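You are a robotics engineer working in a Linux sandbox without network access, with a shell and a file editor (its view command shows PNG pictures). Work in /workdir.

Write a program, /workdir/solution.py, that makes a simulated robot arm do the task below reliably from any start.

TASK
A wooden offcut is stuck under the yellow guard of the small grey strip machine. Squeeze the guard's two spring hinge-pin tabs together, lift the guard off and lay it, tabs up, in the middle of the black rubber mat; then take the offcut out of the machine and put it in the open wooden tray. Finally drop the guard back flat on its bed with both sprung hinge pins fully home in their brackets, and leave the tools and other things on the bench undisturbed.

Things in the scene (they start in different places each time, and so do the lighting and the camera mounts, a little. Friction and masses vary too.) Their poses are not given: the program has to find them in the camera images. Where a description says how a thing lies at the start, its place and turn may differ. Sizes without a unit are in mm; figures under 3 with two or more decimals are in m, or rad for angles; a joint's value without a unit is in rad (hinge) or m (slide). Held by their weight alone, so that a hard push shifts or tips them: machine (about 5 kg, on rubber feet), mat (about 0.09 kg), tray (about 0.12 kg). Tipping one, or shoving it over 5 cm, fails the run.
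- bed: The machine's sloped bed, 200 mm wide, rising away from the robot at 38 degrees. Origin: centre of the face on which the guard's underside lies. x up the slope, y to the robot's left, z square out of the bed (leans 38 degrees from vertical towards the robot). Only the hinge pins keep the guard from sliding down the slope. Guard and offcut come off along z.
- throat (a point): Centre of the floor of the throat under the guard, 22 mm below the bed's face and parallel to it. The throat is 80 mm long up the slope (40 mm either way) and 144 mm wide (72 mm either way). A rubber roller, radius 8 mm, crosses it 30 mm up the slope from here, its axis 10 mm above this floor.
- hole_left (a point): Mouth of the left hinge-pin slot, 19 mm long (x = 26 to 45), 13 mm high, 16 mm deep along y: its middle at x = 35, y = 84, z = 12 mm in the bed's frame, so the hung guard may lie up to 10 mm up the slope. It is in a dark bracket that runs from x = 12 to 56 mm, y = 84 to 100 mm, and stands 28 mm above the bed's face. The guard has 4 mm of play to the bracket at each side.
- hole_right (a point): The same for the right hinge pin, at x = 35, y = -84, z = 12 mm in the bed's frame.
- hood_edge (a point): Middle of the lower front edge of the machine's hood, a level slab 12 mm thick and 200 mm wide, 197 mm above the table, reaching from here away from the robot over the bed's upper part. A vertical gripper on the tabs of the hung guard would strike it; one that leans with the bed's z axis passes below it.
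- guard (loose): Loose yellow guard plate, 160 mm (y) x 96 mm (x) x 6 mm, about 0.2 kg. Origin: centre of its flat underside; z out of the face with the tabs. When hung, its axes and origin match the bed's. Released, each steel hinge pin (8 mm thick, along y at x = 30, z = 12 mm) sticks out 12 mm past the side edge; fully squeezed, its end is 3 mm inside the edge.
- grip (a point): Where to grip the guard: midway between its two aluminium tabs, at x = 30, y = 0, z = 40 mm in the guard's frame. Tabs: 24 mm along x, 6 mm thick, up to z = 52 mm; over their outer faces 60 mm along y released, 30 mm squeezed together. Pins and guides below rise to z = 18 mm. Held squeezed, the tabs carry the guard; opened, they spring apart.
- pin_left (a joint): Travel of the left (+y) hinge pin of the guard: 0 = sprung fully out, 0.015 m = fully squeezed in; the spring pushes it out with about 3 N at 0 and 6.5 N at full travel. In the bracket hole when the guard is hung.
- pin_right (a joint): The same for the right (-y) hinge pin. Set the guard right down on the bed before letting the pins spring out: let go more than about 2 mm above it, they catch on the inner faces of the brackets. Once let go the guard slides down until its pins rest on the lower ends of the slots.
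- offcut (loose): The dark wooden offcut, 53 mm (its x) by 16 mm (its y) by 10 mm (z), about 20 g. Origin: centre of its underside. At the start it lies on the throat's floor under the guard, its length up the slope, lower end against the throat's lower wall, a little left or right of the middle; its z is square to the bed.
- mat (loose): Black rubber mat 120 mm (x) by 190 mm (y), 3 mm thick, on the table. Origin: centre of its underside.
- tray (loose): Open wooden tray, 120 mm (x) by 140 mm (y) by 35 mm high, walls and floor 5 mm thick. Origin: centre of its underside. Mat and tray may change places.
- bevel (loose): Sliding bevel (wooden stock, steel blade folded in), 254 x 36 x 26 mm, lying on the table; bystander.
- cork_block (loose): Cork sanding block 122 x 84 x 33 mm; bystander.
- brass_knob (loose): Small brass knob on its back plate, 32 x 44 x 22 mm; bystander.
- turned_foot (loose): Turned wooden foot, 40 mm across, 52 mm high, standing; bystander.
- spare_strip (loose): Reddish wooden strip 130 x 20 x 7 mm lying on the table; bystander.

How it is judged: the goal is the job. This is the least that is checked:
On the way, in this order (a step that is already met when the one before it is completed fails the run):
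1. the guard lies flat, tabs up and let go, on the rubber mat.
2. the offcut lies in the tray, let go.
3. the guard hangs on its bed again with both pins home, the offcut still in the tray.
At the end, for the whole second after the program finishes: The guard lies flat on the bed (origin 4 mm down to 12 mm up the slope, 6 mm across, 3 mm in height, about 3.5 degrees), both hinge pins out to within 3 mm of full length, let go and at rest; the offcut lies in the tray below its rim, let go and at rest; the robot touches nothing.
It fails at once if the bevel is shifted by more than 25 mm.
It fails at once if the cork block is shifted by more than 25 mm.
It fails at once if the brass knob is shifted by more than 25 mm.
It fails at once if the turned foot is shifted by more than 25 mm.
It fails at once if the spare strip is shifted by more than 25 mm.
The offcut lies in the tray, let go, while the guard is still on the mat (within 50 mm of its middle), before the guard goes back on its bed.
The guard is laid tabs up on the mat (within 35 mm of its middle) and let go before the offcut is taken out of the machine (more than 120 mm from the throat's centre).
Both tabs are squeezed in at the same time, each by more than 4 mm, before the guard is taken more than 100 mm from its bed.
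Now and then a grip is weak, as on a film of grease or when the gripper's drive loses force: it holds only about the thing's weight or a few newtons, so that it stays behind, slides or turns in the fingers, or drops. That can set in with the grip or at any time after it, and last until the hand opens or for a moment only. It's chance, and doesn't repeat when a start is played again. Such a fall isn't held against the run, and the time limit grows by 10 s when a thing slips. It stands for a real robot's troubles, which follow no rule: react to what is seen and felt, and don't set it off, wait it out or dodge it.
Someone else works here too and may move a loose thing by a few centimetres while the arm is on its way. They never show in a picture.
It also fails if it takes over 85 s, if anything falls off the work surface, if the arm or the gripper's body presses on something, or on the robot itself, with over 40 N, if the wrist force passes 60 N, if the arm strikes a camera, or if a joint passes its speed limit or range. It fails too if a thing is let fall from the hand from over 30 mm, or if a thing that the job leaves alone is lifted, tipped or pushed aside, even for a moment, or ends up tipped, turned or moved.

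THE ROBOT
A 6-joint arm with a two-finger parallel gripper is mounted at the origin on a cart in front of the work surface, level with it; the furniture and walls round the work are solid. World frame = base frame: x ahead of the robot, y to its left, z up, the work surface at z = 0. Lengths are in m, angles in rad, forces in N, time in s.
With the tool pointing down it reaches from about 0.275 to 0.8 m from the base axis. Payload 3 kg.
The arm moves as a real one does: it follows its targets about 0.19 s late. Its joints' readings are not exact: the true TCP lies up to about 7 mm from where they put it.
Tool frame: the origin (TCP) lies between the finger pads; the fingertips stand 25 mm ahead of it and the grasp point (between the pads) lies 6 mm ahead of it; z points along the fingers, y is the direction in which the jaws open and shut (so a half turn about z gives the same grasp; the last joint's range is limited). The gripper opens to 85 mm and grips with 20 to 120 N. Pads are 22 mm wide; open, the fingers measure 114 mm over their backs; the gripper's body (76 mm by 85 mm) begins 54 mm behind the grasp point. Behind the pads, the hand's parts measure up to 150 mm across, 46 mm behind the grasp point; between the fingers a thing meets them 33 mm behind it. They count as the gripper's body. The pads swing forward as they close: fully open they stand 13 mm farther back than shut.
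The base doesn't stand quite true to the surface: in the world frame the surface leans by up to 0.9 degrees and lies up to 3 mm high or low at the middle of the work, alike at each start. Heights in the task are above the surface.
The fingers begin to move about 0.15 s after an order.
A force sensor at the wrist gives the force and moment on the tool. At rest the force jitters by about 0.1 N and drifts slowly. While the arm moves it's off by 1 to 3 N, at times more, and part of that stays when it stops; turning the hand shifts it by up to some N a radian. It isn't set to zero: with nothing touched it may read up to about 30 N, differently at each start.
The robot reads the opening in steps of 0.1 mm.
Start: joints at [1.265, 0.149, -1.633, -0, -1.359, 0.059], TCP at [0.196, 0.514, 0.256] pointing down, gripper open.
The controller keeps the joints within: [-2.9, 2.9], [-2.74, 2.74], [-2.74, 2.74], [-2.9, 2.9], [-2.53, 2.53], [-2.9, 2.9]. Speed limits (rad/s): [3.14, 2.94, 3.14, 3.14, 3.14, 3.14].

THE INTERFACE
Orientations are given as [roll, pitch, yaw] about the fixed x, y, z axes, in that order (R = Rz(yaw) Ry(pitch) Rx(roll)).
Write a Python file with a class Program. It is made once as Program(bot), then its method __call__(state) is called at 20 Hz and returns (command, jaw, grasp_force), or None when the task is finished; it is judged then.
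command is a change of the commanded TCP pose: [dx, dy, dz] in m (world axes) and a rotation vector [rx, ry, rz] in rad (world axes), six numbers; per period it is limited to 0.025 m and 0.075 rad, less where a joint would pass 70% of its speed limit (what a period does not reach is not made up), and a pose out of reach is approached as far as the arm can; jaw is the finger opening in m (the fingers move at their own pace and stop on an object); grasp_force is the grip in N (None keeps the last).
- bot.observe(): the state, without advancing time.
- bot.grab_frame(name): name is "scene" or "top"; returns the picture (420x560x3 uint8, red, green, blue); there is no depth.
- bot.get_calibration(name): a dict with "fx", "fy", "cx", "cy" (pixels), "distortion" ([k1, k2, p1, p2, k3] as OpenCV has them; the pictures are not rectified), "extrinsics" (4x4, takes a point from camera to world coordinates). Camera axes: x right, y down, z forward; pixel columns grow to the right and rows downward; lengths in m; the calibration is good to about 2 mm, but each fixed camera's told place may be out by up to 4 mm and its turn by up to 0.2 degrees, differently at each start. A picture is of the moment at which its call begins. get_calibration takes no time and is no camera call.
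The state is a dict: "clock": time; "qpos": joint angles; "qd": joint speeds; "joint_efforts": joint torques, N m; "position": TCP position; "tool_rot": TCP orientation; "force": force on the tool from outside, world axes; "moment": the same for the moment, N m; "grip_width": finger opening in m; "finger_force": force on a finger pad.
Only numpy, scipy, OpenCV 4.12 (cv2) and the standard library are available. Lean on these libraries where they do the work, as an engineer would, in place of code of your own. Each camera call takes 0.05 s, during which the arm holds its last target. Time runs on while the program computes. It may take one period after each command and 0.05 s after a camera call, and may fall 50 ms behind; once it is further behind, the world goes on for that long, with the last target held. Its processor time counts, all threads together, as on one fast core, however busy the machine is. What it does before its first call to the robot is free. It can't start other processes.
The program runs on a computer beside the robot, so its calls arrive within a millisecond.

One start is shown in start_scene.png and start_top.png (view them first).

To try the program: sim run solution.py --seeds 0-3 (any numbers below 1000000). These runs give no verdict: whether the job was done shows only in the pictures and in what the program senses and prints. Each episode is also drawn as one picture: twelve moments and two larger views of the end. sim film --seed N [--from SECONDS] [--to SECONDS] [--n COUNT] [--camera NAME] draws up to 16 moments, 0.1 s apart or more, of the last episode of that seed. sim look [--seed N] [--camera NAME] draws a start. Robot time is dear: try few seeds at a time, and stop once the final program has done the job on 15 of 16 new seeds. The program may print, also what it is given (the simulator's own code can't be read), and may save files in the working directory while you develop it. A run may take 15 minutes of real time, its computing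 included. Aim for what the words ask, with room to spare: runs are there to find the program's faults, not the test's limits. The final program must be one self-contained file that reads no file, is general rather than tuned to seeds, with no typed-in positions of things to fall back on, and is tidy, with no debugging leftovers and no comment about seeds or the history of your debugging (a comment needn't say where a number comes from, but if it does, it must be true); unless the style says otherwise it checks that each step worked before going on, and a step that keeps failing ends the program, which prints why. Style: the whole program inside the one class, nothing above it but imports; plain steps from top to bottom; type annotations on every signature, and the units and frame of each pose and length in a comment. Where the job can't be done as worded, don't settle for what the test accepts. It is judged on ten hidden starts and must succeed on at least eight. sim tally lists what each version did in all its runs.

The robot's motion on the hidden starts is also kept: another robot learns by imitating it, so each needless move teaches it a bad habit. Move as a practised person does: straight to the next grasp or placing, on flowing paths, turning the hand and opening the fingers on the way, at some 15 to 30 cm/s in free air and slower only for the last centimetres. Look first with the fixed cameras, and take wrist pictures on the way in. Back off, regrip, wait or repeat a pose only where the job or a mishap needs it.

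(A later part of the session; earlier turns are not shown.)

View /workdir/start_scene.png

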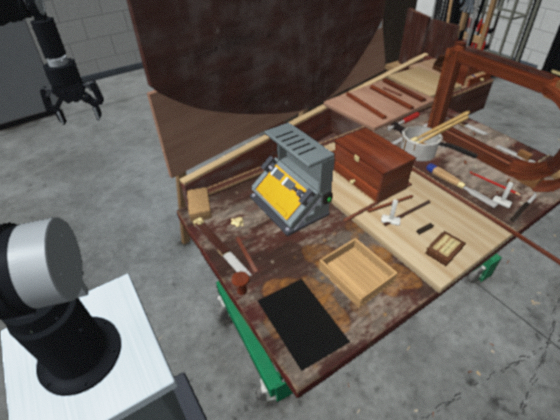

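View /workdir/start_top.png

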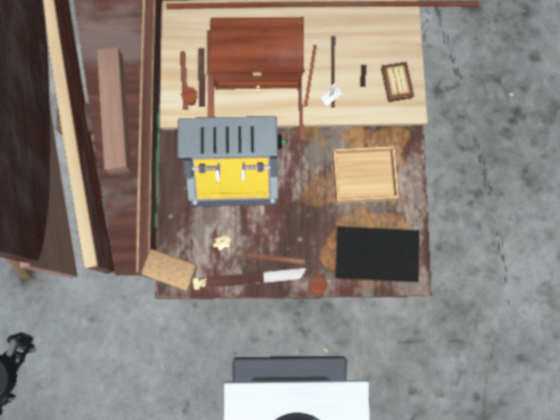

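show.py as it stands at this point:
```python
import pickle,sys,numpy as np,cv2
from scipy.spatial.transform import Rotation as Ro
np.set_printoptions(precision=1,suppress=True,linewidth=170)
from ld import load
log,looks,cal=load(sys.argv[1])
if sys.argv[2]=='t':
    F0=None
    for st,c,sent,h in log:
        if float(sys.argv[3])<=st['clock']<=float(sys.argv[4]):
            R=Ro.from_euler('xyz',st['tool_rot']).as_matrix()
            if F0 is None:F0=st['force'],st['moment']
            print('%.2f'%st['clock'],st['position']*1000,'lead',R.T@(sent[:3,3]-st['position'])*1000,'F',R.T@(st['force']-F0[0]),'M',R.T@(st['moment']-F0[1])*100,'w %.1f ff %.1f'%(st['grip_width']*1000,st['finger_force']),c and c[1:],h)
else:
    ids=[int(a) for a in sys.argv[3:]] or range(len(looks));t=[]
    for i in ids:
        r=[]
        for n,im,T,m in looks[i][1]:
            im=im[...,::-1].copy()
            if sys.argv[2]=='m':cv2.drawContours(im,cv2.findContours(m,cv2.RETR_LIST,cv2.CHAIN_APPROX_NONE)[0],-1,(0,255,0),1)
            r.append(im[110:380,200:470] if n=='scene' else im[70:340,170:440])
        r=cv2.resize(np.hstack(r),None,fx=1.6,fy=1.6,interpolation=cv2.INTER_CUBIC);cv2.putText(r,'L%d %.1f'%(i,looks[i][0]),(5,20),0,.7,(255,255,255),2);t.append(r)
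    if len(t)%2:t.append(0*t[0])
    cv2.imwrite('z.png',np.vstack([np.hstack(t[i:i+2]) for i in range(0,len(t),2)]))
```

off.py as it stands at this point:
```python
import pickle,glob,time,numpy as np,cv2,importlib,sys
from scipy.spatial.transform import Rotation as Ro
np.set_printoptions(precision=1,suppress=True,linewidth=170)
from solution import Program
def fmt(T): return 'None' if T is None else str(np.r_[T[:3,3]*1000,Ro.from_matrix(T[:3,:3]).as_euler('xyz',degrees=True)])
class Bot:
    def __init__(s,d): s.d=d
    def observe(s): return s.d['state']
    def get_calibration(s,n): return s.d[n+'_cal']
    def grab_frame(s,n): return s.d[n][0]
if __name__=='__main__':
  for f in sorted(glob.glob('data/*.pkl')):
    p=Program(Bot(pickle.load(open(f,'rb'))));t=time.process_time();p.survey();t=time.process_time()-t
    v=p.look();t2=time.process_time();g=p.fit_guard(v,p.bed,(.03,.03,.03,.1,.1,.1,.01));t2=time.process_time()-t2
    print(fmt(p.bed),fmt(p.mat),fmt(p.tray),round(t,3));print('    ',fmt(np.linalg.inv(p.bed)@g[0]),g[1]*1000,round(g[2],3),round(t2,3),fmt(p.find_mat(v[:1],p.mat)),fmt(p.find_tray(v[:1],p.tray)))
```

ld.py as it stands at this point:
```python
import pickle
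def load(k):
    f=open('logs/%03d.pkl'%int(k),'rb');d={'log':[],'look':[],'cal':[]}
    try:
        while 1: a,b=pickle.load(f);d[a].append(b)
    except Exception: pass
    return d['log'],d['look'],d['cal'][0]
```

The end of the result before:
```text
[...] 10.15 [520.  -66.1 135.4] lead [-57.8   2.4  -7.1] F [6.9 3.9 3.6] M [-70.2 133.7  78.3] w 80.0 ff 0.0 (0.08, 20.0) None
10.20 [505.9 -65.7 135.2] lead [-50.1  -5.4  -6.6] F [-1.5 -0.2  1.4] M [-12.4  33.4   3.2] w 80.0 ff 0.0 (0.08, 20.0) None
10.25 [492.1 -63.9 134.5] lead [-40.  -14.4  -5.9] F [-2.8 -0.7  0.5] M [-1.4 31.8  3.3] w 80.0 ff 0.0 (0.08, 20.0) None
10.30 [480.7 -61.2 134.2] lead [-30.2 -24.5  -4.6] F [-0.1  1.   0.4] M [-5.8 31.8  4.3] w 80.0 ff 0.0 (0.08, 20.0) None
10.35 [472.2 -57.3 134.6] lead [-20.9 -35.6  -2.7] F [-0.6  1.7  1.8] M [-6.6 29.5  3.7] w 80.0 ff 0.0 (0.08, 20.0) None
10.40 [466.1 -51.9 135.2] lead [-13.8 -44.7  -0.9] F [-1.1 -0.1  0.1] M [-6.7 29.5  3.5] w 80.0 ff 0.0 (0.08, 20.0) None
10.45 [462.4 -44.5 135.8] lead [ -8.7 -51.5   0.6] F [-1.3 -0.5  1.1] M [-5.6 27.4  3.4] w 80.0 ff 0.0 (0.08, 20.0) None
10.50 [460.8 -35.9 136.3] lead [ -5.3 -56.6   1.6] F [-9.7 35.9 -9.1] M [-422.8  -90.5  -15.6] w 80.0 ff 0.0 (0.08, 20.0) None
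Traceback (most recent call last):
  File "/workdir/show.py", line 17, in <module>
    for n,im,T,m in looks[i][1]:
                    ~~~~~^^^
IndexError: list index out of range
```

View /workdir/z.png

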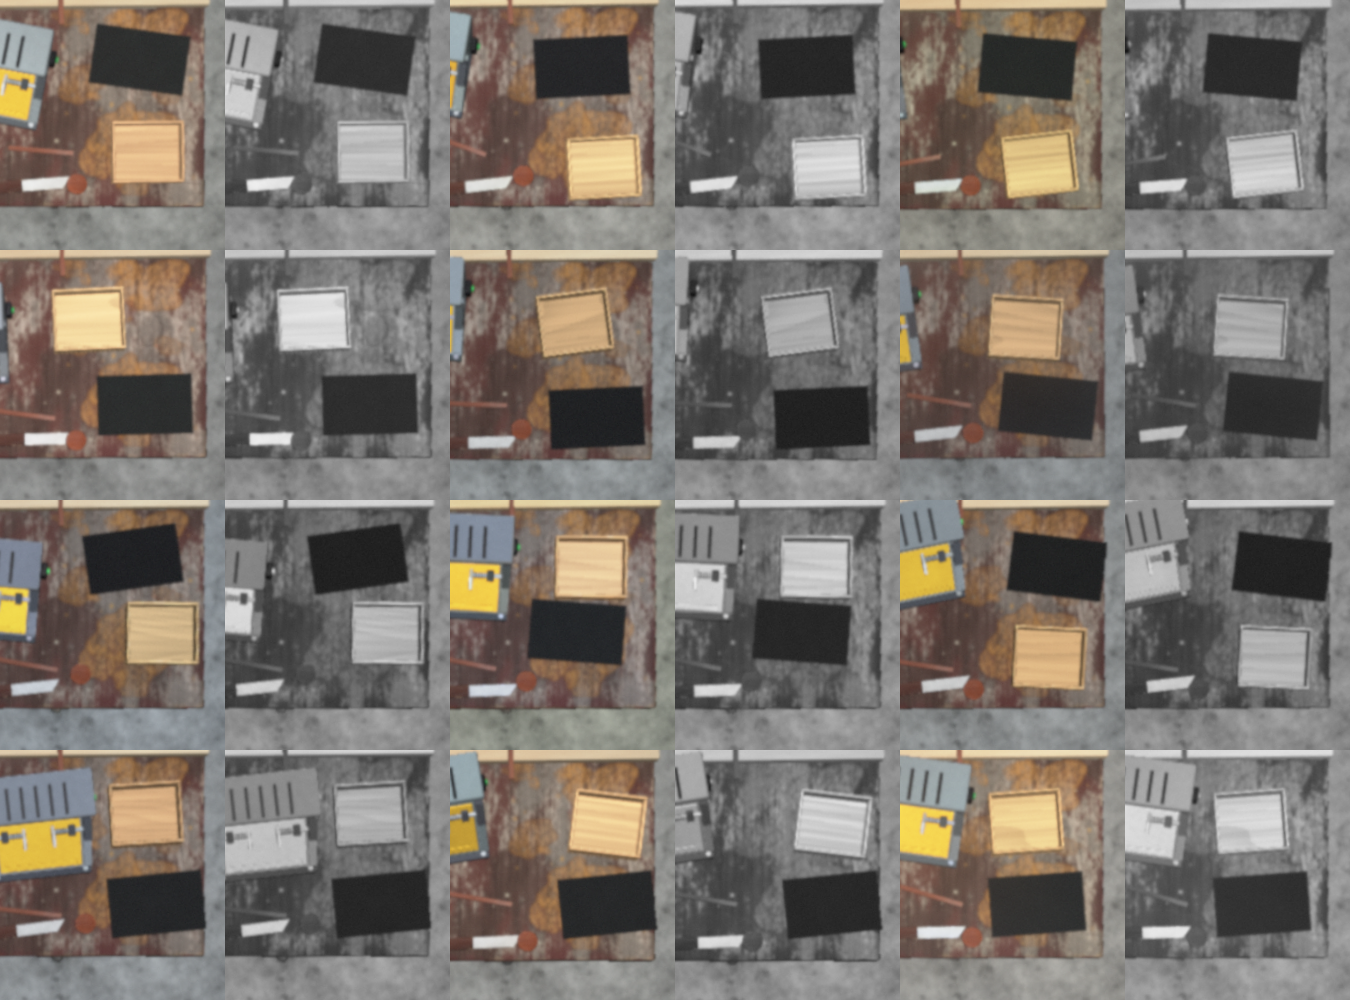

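```bash
cd /workdir; python3 show.py 2 m 1 2 3 4 5 6 7 8
```

View /workdir/z.png

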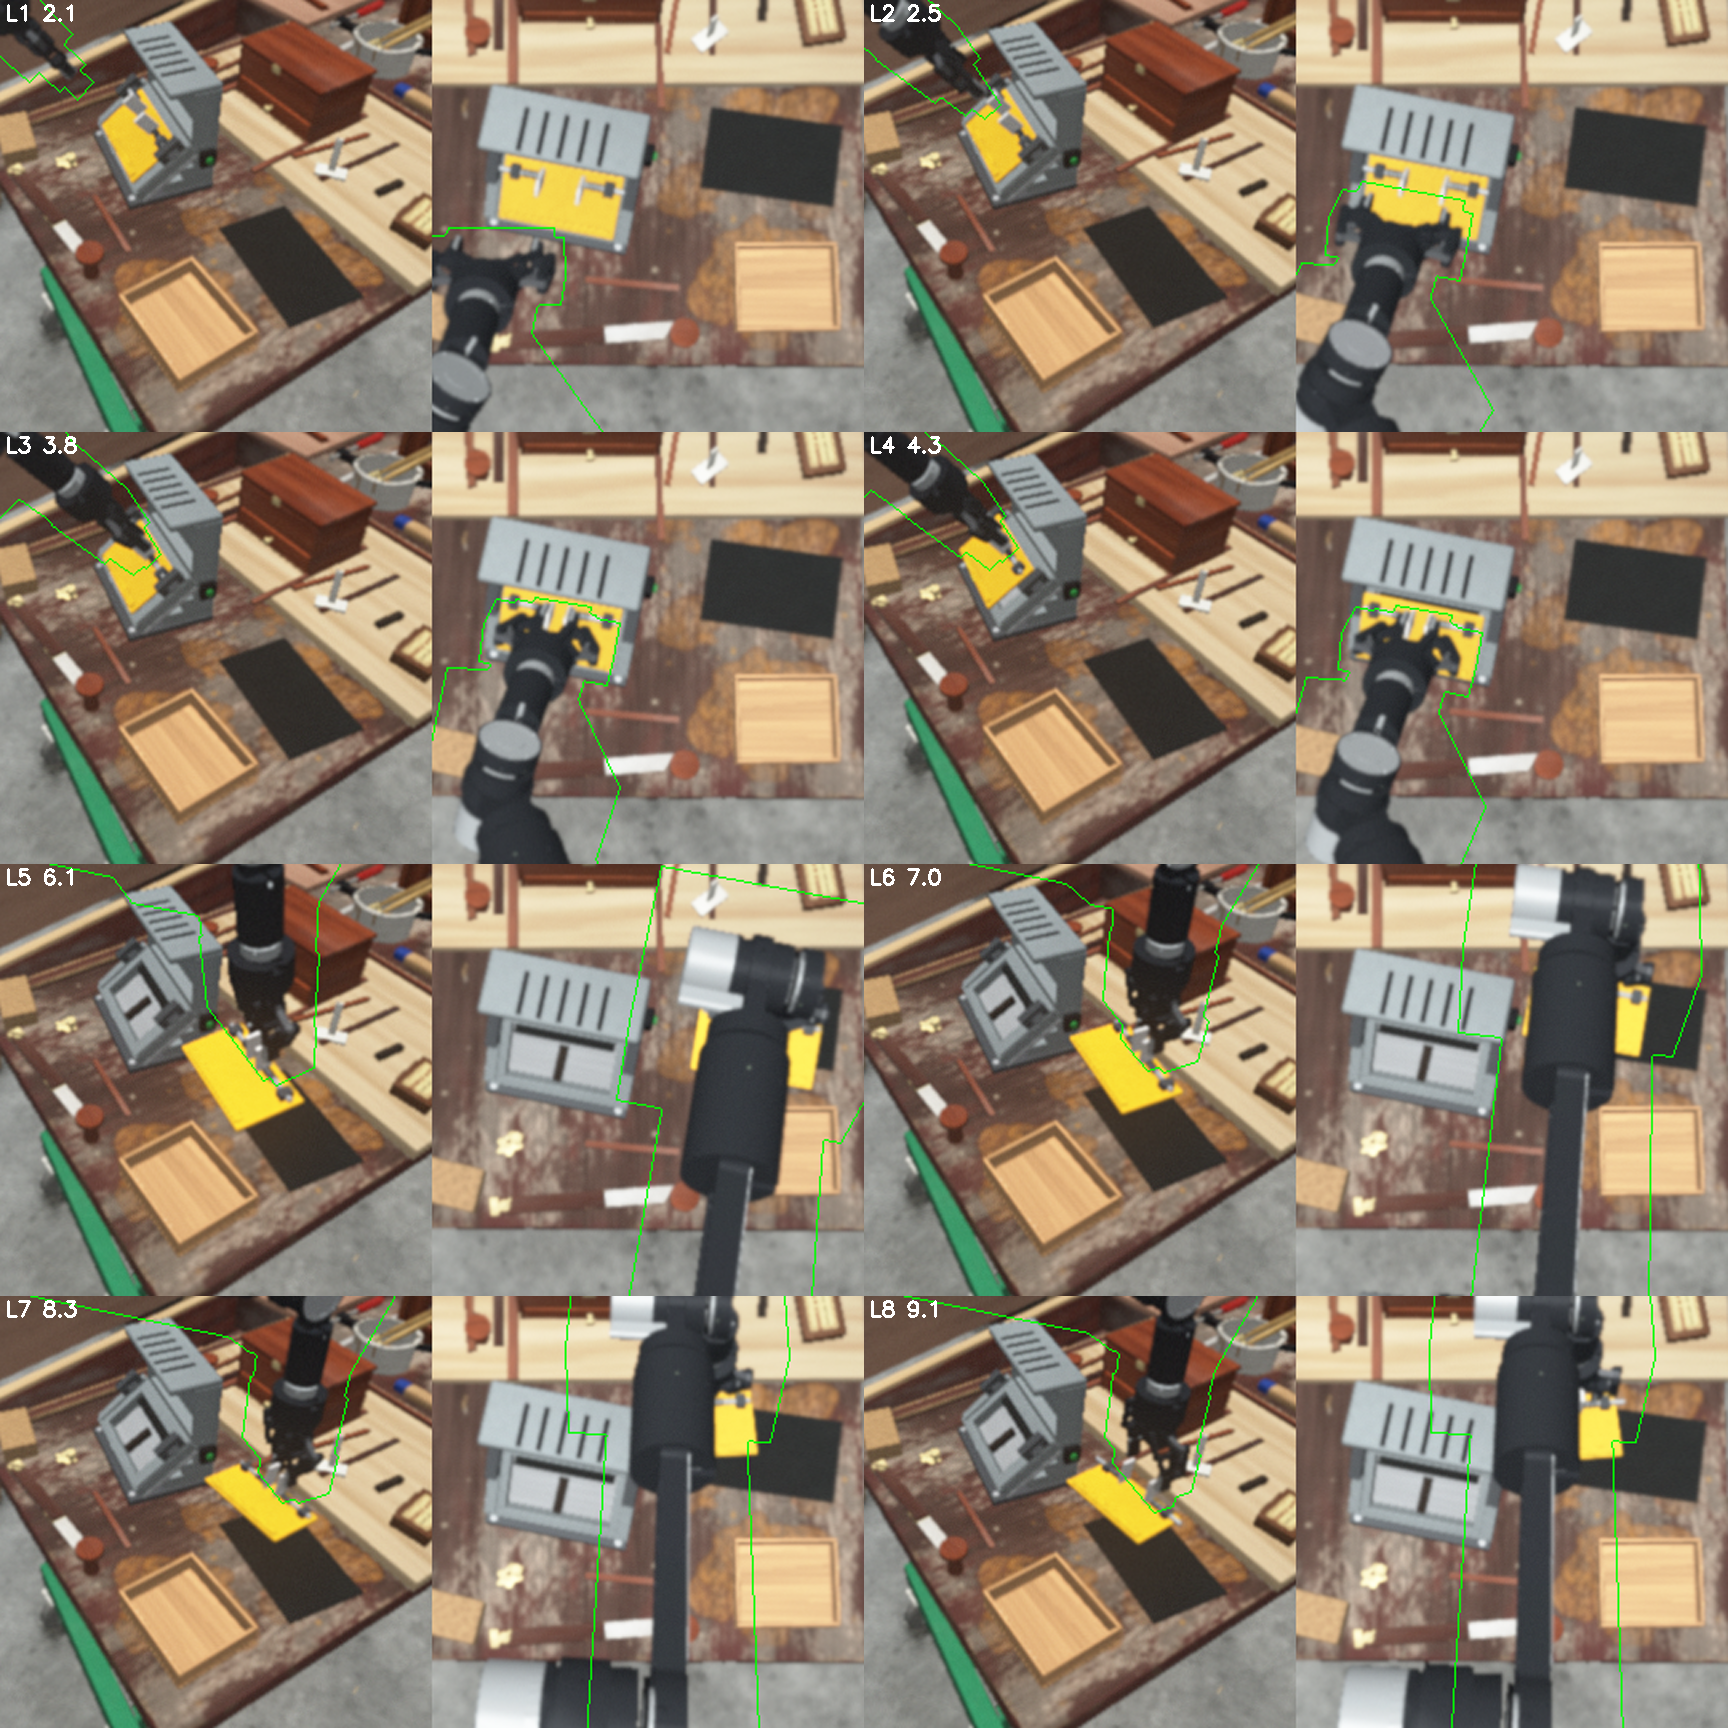

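```bash
cd /workdir; cat > col.py <<'E'
from off import *
from ld import load
t=[]
def ev(im):
    r,g,b=cv2.split(cv2.blur(im,(3,3)))
    black=(r<72)&(r-g<11)
    wood=(g>.76*r)&(b<.74*g+0)&(b>.45*g)&(g>70)|(g>130)&(r-b>45)
    o=im[...,::-1].astype(np.uint8)//2;o[black]=(255,0,0);o[wood]=(0,255,0);o[Program.is_yellow(im)>0]=(0,0,255);return o
for f in sorted(glob.glob('data/*.pkl')):
    p=Program(Bot(pickle.load(open(f,'rb'))));p.survey();v=p.look();o=[]
    for w in v:
        for P in (p.mat[:3,3],p.tray[:3,3]):
            x,y=p.project(w.name,P).astype(int);o.append(w.image[y-8:y+8,x-8:x+8].mean((0,1)).astype(int))
    print(*o)
    t.append(np.hstack([ev(v[0].image)[130:380,200:470],ev(v[1].image)[80:330,170:450]]))
log,L,cal=load(2)
for i in(5,6,7):t.append(np.hstack([ev(L[i][1][0][1].astype(np.float32))[130:380,200:470],ev(L[i][1][1][1].astype(np.float32))[80:330,170:450]]))
cv2.imwrite('z.png',np.vstack([np.hstack(t[i:i+3]) for i in range(0,15,3)]))
im=L[5][1][1][1];print(im[194,240:260].T,im[172:212:2,251].T,sep='\n')
print(L[6][1][0][1][255:310:5,375].T)
E
python3 col.py
```

View /workdir/z.png

```text
[48 45 41] [225 178 124] [46 47 46] [228 187 139]
[29 28 29] [245 220 149] [37 38 40] [242 215 157]
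[34 33 30] [236 195 119] [40 42 40] [223 195 133]
[33 35 33] [243 215 149] [44 45 45] [246 222 166]
[30 29 30] [223 181 126] [31 32 34] [210 174 130]
[31 29 29] [215 171 116] [44 42 42] [204 168 126]
[26 26 28] [230 199 143] [31 32 35] [211 183 139]
[40 38 36] [239 208 146] [36 38 41] [231 201 156]
[34 32 30] [230 186 124] [32 33 34] [214 174 126]
[31 31 32] [231 184 128] [37 38 40] [218 177 132]
[27 26 26] [234 189 125] [39 40 41] [238 204 148]
[42 40 36] [239 198 127] [50 49 48] [241 214 151]
[[194 195 196 193 194 191 174 134  90  71  66  70  98 144 177 192 196 197 197 198]
 [197 198 200 198 198 195 177 134  86  63  58  62  95 145 182 197 200 201 201 202]
 [200 201 202 200 200 197 178 134  84  59  53  60  94 146 183 200 205 204 203 205]]
[[147 133  70  47  86 141  81  70  66  67  67  70  73  93 111 130 143 134 145 163]
 [156 140  74  47  89 144  78  63  58  59  59  62  67  87 110 132 146 141 153 172]
 [158 143  76  45  90 145  77  57  53  53  55  60  63  85 109 133 146 143 155 175]]
[[250 235  58  60  59  57  55  55  55  53  65]
 [223 187  49  50  50  48  47  48  47  47  55]
 [ 55  45  40  41  41  39  40  40  40  41  47]]
```

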